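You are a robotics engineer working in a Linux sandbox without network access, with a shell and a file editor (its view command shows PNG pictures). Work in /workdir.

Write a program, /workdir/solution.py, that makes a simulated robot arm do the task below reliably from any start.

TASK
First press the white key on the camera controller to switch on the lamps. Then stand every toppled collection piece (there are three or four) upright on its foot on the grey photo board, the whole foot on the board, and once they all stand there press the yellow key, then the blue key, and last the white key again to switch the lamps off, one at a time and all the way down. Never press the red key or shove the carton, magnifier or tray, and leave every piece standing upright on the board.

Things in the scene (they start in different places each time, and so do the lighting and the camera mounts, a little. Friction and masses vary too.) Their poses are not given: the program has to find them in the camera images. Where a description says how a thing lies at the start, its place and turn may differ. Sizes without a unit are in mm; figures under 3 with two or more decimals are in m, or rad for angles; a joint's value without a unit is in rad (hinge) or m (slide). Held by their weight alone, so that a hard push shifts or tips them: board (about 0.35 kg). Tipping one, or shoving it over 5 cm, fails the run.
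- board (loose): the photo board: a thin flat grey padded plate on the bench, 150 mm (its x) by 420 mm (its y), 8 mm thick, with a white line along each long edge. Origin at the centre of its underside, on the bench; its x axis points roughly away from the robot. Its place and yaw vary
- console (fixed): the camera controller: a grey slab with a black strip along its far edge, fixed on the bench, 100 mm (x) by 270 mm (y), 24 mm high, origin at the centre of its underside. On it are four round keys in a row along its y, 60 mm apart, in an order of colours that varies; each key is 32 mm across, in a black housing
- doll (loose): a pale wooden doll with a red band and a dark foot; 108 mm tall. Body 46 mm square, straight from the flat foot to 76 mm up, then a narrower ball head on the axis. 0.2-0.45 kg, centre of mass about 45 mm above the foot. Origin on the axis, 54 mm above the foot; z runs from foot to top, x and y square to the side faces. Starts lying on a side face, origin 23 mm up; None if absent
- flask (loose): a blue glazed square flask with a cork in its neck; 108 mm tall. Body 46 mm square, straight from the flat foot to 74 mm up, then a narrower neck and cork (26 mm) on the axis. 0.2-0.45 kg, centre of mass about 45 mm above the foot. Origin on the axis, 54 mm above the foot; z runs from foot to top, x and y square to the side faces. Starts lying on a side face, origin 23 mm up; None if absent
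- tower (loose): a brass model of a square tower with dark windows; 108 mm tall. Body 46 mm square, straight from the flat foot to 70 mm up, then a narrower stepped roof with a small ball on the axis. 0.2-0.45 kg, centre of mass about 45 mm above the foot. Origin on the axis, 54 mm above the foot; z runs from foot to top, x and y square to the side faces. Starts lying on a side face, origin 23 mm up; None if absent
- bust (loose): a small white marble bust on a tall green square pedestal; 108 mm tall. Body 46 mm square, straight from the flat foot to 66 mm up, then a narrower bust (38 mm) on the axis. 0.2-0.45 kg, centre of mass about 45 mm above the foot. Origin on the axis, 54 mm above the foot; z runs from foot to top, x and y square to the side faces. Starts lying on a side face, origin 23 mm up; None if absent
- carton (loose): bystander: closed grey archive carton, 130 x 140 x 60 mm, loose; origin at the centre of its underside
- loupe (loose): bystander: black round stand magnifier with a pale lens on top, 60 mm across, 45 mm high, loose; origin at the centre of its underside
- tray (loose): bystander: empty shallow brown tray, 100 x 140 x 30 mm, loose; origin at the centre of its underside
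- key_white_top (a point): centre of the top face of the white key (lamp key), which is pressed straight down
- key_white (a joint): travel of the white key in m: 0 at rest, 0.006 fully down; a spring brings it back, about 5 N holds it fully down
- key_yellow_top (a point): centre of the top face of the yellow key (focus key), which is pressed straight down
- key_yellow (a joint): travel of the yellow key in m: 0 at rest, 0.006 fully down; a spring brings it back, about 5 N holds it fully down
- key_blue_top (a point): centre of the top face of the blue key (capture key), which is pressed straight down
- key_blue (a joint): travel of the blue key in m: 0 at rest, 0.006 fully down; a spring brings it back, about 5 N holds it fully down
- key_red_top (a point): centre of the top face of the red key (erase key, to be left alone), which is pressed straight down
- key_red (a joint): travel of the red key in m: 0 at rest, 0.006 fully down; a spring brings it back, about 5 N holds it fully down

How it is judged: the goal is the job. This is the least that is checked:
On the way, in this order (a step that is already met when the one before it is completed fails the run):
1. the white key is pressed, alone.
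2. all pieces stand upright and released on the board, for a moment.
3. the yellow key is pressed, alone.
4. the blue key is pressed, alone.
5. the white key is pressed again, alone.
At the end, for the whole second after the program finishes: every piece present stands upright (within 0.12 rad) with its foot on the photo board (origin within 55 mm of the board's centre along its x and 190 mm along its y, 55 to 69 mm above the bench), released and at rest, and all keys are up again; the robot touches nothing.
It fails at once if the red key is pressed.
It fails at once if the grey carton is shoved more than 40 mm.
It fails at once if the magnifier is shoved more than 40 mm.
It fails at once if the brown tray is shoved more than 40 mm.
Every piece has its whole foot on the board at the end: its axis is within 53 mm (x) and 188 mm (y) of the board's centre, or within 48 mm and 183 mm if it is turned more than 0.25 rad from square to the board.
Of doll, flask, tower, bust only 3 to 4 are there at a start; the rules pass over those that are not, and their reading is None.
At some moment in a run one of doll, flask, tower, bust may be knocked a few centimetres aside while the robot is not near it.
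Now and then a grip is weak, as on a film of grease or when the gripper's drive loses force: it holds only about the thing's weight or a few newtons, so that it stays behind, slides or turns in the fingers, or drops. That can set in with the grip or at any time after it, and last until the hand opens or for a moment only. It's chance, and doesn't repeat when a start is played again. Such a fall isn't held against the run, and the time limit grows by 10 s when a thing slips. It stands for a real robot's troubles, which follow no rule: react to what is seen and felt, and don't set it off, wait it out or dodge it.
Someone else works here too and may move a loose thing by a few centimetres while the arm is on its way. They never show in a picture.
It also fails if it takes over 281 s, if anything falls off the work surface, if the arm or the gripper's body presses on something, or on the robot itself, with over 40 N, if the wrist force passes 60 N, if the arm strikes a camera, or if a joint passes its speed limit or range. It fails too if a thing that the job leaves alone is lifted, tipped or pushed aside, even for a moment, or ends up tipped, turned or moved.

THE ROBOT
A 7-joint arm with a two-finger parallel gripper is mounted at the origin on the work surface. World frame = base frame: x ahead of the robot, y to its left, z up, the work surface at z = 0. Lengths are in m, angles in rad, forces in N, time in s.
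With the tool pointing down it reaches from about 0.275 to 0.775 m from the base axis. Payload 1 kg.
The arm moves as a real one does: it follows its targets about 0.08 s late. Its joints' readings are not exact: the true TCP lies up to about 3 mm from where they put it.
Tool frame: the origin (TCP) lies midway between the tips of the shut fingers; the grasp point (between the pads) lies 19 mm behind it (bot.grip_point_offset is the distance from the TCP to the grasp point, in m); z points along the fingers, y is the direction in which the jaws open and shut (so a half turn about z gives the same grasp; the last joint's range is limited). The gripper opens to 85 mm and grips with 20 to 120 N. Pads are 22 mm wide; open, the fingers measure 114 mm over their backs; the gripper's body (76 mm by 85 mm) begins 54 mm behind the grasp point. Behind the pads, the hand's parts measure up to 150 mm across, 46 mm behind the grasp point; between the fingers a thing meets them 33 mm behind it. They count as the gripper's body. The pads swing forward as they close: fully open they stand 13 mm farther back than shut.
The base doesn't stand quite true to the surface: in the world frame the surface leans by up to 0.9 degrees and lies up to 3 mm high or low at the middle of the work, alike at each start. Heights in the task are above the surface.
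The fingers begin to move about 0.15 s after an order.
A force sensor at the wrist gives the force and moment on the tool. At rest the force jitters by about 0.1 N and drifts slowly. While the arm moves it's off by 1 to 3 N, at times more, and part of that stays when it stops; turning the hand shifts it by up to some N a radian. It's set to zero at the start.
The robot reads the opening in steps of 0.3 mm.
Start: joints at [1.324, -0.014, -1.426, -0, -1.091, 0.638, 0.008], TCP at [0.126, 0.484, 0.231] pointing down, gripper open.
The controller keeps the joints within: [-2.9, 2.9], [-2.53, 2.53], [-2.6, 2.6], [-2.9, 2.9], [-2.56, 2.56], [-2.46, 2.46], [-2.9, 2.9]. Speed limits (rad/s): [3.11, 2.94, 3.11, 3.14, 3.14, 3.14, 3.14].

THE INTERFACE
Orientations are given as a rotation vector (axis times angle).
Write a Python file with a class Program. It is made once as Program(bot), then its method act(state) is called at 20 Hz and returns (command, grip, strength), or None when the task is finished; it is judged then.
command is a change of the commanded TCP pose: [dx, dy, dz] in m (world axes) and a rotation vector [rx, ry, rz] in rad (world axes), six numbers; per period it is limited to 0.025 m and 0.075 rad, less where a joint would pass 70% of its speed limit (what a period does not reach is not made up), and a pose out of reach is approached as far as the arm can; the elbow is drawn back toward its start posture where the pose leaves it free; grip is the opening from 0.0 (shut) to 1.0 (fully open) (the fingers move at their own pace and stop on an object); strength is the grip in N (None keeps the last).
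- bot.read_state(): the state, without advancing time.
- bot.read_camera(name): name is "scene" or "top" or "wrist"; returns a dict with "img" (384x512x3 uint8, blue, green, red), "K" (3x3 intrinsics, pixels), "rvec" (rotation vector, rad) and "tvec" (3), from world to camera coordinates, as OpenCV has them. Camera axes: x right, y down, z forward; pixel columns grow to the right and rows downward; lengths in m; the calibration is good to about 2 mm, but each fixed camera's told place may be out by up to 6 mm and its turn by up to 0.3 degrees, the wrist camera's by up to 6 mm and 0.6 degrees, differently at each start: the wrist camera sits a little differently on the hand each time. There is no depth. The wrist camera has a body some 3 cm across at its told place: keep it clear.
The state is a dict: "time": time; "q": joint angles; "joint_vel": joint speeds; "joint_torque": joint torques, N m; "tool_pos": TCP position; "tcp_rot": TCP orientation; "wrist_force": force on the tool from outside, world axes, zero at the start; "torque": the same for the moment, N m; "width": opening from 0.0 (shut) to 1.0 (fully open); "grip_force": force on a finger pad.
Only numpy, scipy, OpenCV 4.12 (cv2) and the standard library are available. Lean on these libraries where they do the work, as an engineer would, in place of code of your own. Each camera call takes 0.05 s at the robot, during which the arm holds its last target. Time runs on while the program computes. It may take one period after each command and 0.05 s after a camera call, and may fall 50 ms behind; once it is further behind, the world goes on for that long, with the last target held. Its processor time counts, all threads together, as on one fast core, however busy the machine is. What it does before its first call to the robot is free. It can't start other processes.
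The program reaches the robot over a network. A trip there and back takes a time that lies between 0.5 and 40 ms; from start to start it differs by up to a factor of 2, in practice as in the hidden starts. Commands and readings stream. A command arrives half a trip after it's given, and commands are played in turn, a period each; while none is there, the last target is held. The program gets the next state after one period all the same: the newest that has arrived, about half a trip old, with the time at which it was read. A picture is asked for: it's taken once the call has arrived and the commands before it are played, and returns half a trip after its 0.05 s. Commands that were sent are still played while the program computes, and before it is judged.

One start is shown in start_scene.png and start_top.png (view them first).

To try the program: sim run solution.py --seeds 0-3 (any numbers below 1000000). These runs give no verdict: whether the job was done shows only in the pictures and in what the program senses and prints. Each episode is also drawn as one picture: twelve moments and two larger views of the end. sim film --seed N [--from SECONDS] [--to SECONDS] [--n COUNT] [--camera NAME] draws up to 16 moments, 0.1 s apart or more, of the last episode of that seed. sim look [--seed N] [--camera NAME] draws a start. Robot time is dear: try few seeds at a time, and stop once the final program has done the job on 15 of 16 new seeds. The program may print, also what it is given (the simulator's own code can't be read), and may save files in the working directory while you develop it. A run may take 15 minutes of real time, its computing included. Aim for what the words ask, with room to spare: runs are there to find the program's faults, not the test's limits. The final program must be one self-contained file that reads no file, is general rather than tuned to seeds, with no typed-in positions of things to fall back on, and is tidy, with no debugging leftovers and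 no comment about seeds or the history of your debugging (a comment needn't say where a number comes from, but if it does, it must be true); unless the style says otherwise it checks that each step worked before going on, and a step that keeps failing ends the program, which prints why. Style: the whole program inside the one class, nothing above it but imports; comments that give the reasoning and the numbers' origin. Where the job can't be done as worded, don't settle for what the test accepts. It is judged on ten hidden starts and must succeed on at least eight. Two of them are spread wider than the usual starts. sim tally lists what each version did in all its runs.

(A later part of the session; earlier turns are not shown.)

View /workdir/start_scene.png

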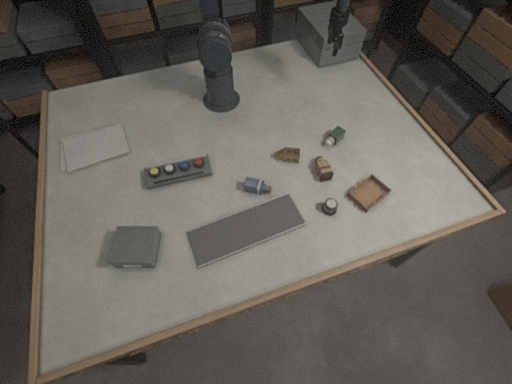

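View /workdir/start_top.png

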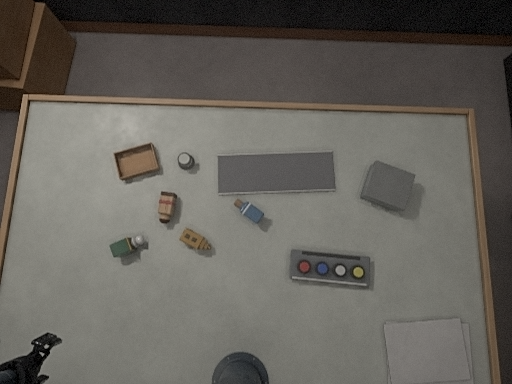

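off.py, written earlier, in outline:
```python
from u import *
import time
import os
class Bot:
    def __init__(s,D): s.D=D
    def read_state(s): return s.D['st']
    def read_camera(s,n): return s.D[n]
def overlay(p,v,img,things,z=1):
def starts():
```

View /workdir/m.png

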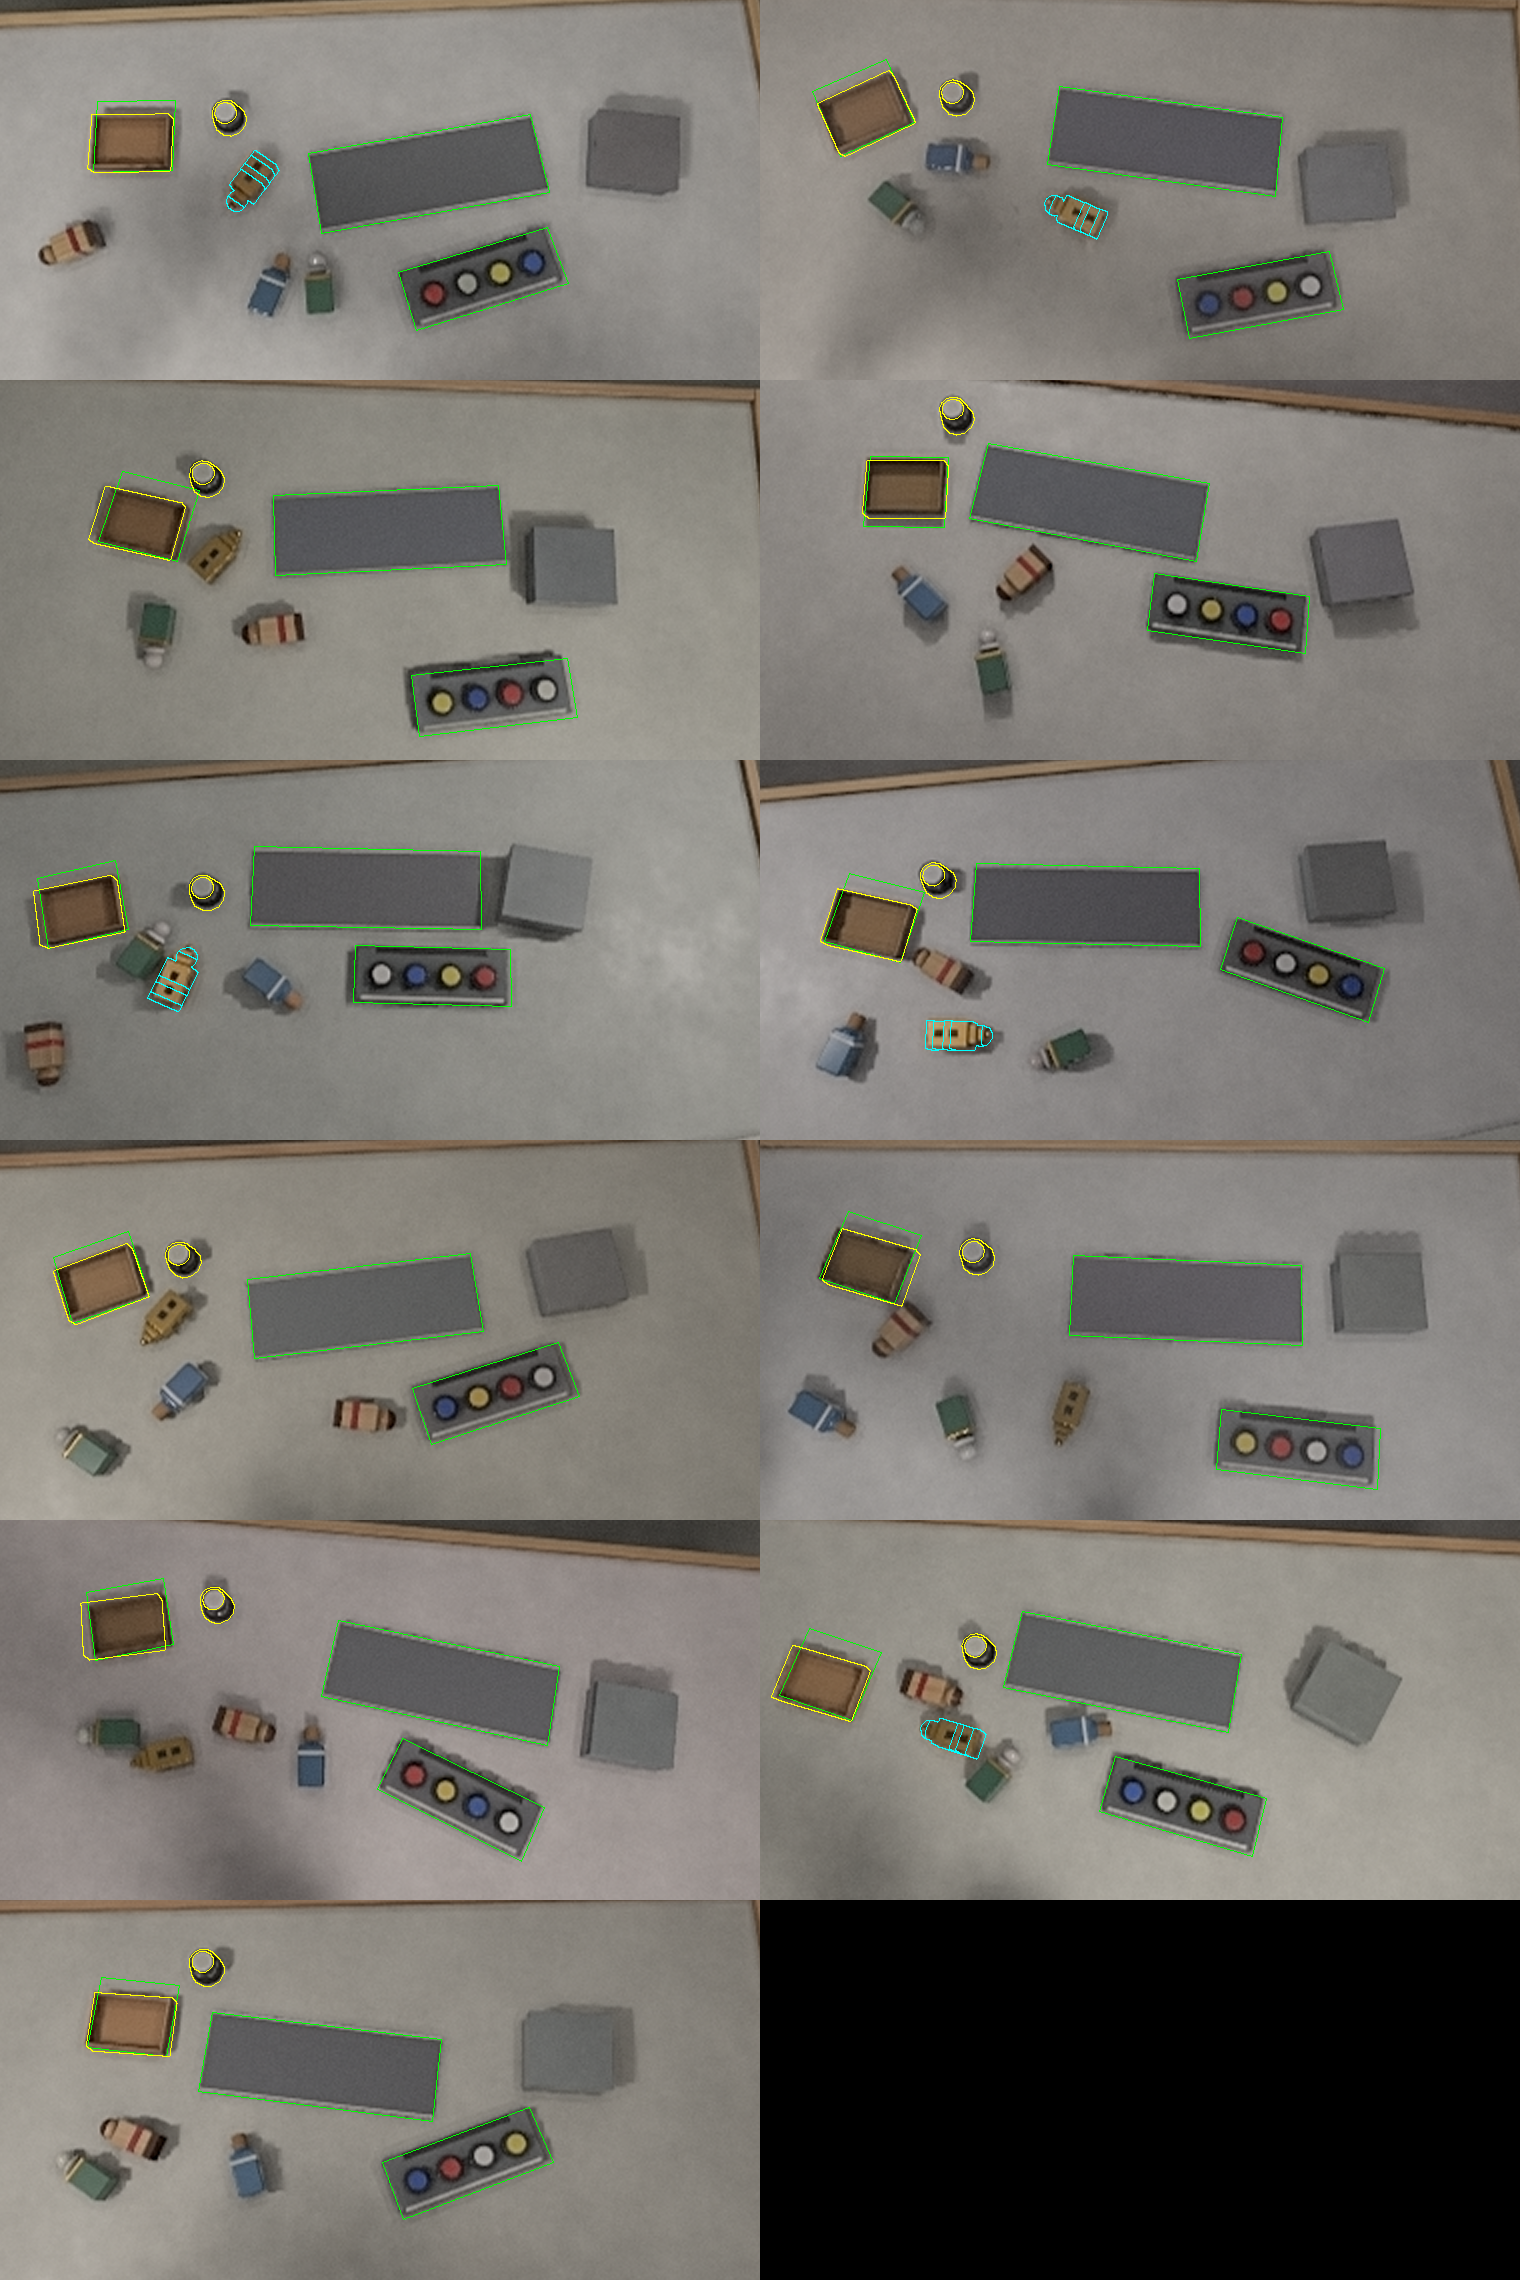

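```bash
cd /workdir; cat > st.py <<'E'
from off import *
import collections
Program.PAINTS={"wood": (42, 24, .05, .16), "brass": (62, 18, .08, .25), "red": (8, 26, .12, .30),
              "brown": (22, 36, .04, .12), "blue": (-135, 30, .06, .16), "green": (155, 40, .03, .10),"cork": (42, 26, .05, .16)}
Program.SEEN=.1
S=collections.defaultdict(list);O=[]
for D in starts():
    p=Program(Bot(D))
    v=p.look('top'); p.things['console']=p.find_console(v)
    c2=p.find_console(p.look('scene')); p.camera_shift['scene']=(p.things['console']-c2)[:3]
    p.survey(); print({k:round(float(x),2) for k,x in p.scores.items()})
    O.append(overlay(p,v,D['top']['img'],p.things,2)[220:600,160:660])
    for cam in ('top','scene'):
        v=p.look(cam)
        for n in p.models:
            if n not in p.things: continue
            _,pose=p.polish(p.scorer(n,[v],p.things[n]),p.things[n],[.003,.003,0,0,0])
            c=p.draw(n,p.frame(pose),np.array([[3,0,1],[0,3,1],[0,0,1]])@v.P,v.eye,(384*3,512*3))[1::3,1::3]
            for k,pa in enumerate(p.models[n].paints,1): S[n,pa,cam].append(v.colour[c==k])
        b=p.flatten(v,v.colour,p.things['board'],np.array([.05,.18]),p.things['board'][3],0,.004)[0].reshape(-1,3)
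        print(cam,b.mean(0),b.std(0))
for k in sorted(S):
    x=np.vstack(S[k]);P=(10,30,50,70,90)
    if len(x):
      h0=np.arctan2(x[:,1].mean(),x[:,0].mean())
      print(k,np.percentile(np.degrees(np.angle((x[:,0]+1j*x[:,1])*np.exp(-1j*h0))+h0),P).round(),np.percentile(np.hypot(x[:,0],x[:,1]),P).round(2),np.percentile(x[:,2],P).round(2))
mont(O,4)
L,I=pickle.load(open('d/explore.pkl','rb'))
O=[]
for i,cam in ((0,'top'),(0,'scene'),(1,'wrist'),(3,'wrist'),(5,'wrist'),(7,'wrist')):
    p=Program(Bot(dict(I[i][2],st=I[i][1])));v=p.look(cam)
    s,h=cv2.cartToPolar(v.colour[...,0],v.colour[...,1],angleInDegrees=True)
    O.append(cv2.cvtColor(np.uint8(np.dstack([h%180,np.clip(s*600,0,255),100+155*v.free])),cv2.COLOR_HSV2BGR))
    for xy in {1:[(220,190),(260,210),(305,225),(152,178),(470,50)],3:[(290,150),(235,220)],5:[(230,220),(300,135),(380,260),(335,240)],7:[(75,235),(235,230)]}.get(i,[]): print(i,xy,h[xy[::-1]].round(),s[xy[::-1]].round(2),v.colour[xy[::-1]][2].round(2))
mont(O,3,'z.png')
E
python3 st.py
```

View /workdir/m.png

View /workdir/z.png

```text
{'tray': 2.74, 'loupe': 0.2, 'doll': 0.68, 'bust': 0.2}
top [-0.0122 -0.0253  0.6045] [0.0023 0.0025 0.0202]
scene [-0.0094 -0.0209  0.6113] [0.003  0.0029 0.0181]
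{'tray': 2.46, 'loupe': 0.03, 'tower': 0.62, 'doll': 0.22, 'bust': 0.18}
top [-0.0045 -0.0749  0.6803] [0.0028 0.0038 0.0083]
scene [-0.0062 -0.0532  0.71  ] [0.0024 0.0029 0.0104]
{'tray': 2.53, 'loupe': 0.14, 'doll': 0.68, 'tower': 0.48, 'bust': 0.45}
top [-0.0175 -0.0738  0.6733] [0.0027 0.0027 0.0123]
scene [-0.0143 -0.0503  0.7108] [0.0021 0.0034 0.0138]
{'tray': 2.12, 'loupe': 0.11, 'doll': 0.79, 'bust': 0.19}
top [-0.0212 -0.0569  0.7209] [0.0025 0.0026 0.0111]
scene [-0.0163 -0.0375  0.7387] [0.0024 0.0024 0.0126]
{'tray': 2.7, 'loupe': 0.13, 'doll': 0.89, 'tower': 0.48, 'bust': 0.36, 'flask': 0.16}
top [ 0.0078 -0.0403  0.7065] [0.0026 0.0029 0.0218]
scene [ 0.0049 -0.0298  0.7126] [0.0029 0.004  0.022 ]
{'tray': 2.61, 'loupe': 0.17, 'doll': 0.78, 'tower': 0.66, 'bust': 0.42}
top [ 0.0008 -0.0449  0.631 ] [0.0029 0.0032 0.016 ]
scene [ 0.0019 -0.0299  0.666 ] [0.0027 0.0039 0.019 ]
{'tray': 2.66, 'loupe': 0.17, 'doll': 0.78, 'bust': 0.39, 'tower': 0.24, 'flask': 0.17}
top [-0.0232 -0.0365  0.7355] [0.0023 0.0022 0.0158]
scene [-0.0185 -0.0304  0.771 ] [0.0024 0.0024 0.0224]
{'tray': 2.41, 'loupe': 0.14, 'doll': 0.56, 'tower': 0.49, 'bust': 0.28}
top [ 0.0124 -0.0475  0.6942] [0.0024 0.0025 0.0177]
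scene [ 0.0124 -0.0338  0.6871] [0.0026 0.0033 0.0162]
{'tray': 2.46, 'loupe': 0.1, 'doll': 0.79, 'tower': 0.42, 'bust': 0.38}
top [-0.0251 -0.0319  0.6721] [0.0021 0.002  0.008 ]
scene [-0.0166 -0.0195  0.6991] [0.0025 0.0029 0.017 ]
{'tray': 2.83, 'loupe': 0.2, 'doll': 0.98, 'tower': 0.68, 'flask': 0.37, 'bust': 0.32}
top [-0.0224 -0.0376  0.6696] [0.0023 0.0022 0.0103]
scene [-0.0164 -0.032   0.6675] [0.0027 0.0026 0.014 ]
{'tray': 2.72, 'loupe': 0.06, 'doll': 0.59, 'bust': 0.22, 'flask': 0.13}
top [-0.0101 -0.0513  0.6752] [0.0022 0.0024 0.0131]
scene [-0.0099 -0.036   0.7381] [0.0027 0.0024 0.0199]
('bust', 'brass', 'scene') [ 64.  76.  92. 124. 146.] [0.02 0.05 0.08 0.1  0.13] [0.47 0.52 0.6  0.7  0.89]
('bust', 'brass', 'top') [ 67.  74.  83.  98. 125.] [0.02 0.03 0.08 0.16 0.19] [0.53 0.63 0.68 0.75 0.9 ]
('bust', 'green', 'scene') [100. 135. 143. 148. 152.] [0.04 0.08 0.1  0.13 0.18] [0.47 0.52 0.58 0.65 0.83]
('bust', 'green', 'top') [118. 143. 149. 151. 155.] [0.07 0.13 0.19 0.23 0.3 ] [0.47 0.51 0.56 0.61 0.83]
('bust', 'pale', 'scene') [ 23.  59.  70.  84. 126.] [0.01 0.01 0.02 0.03 0.06] [0.56 0.71 0.83 0.95 1.09]
('bust', 'pale', 'top') [15. 43. 59. 67. 79.] [0.01 0.02 0.02 0.03 0.07] [0.64 0.78 0.89 0.96 1.09]
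('doll', 'brown', 'scene') [26. 31. 35. 41. 48.] [0.05 0.09 0.13 0.18 0.23] [0.39 0.45 0.5  0.61 0.78]
('doll', 'brown', 'top') [25. 29. 33. 36. 46.] [0.08 0.15 0.22 0.28 0.37] [0.3  0.37 0.44 0.53 0.69]
('doll', 'red', 'scene') [16. 18. 20. 24. 46.] [0.11 0.2  0.25 0.3  0.38] [0.45 0.53 0.61 0.71 0.88]
('doll', 'red', 'top') [11. 14. 16. 19. 47.] [0.21 0.34 0.43 0.52 0.63] [0.46 0.51 0.56 0.61 0.73]
('doll', 'wood', 'scene') [25. 33. 38. 42. 46.] [0.08 0.14 0.17 0.2  0.23] [0.51 0.66 0.76 0.84 0.96]
('doll', 'wood', 'top') [27. 36. 41. 44. 48.] [0.15 0.2  0.23 0.26 0.33] [0.52 0.67 0.76 0.84 0.92]
('flask', 'blue', 'scene') [-135. -131. -129. -125. -118.] [0.03 0.07 0.11 0.14 0.18] [0.49 0.63 0.73 0.79 0.92]
('flask', 'blue', 'top') [-134. -132. -131. -128. -123.] [0.07 0.13 0.19 0.24 0.28] [0.58 0.65 0.69 0.72 0.79]
('flask', 'cork', 'scene') [24. 30. 34. 37. 40.] [0.05 0.08 0.1  0.13 0.16] [0.5  0.64 0.8  0.86 0.93]
('flask', 'cork', 'top') [30. 34. 38. 40. 44.] [0.11 0.16 0.2  0.22 0.25] [0.52 0.65 0.71 0.81 0.86]
('flask', 'pale', 'scene') [-133. -128. -125. -121. -106.] [0.03 0.04 0.06 0.07 0.09] [0.61 0.91 1.   1.03 1.08]
('flask', 'pale', 'top') [-133. -129. -126. -122. -118.] [0.05 0.08 0.1  0.11 0.12] [0.86 0.96 1.03 1.08 1.17]
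('loupe', 'black', 'scene') [23. 42. 52. 64. 85.] [0.01 0.02 0.02 0.02 0.03] [0.36 0.44 0.5  0.6  0.8 ]
('loupe', 'black', 'top') [18. 42. 55. 64. 76.] [0.01 0.02 0.03 0.04 0.06] [0.28 0.39 0.47 0.56 0.7 ]
('loupe', 'lens', 'scene') [24. 44. 56. 69. 87.] [0.   0.01 0.01 0.01 0.01] [0.82 0.97 1.03 1.12 1.2 ]
('loupe', 'lens', 'top') [19. 44. 60. 71. 83.] [0.   0.01 0.01 0.01 0.02] [0.83 0.98 1.02 1.05 1.12]
('tower', 'brass', 'scene') [47. 51. 53. 55. 60.] [0.1  0.15 0.2  0.23 0.28] [0.51 0.58 0.65 0.8  1.27]
('tower', 'brass', 'top') [53. 56. 57. 58. 59.] [0.18 0.26 0.31 0.34 0.39] [0.53 0.6  0.64 0.77 0.96]
('tower', 'window', 'scene') [48. 51. 53. 55. 62.] [0.14 0.2  0.25 0.29 0.37] [0.42 0.5  0.59 0.7  1.18]
('tower', 'window', 'top') [52. 55. 56. 57. 60.] [0.27 0.32 0.36 0.44 0.58] [0.31 0.4  0.52 0.6  0.76]
('tray', 'cork', 'scene') [33. 36. 37. 40. 44.] [0.1  0.16 0.19 0.21 0.25] [0.42 0.54 0.62 0.7  0.81]
('tray', 'cork', 'top') [37. 38. 40. 43. 46.] [0.18 0.26 0.29 0.32 0.35] [0.42 0.54 0.61 0.68 0.76]
1 (220, 190) 46.0 0.3 0.75
1 (260, 210) 2.0 0.57 0.55
1 (305, 225) 21.0 0.2 0.46
1 (152, 178) 20.0 0.22 0.43
1 (470, 50) 39.0 0.31 0.35
3 (290, 150) 52.0 0.4 0.72
3 (235, 220) 47.0 0.2 0.57
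5 (230, 220) 226.0 0.28 0.61
5 (300, 135) 38.0 0.32 0.68
5 (380, 260) 151.0 0.3 0.54
5 (335, 240) 149.0 0.11 0.64
7 (75, 235) 244.0 0.03 1.27
7 (235, 230) 152.0 0.24 0.6
```

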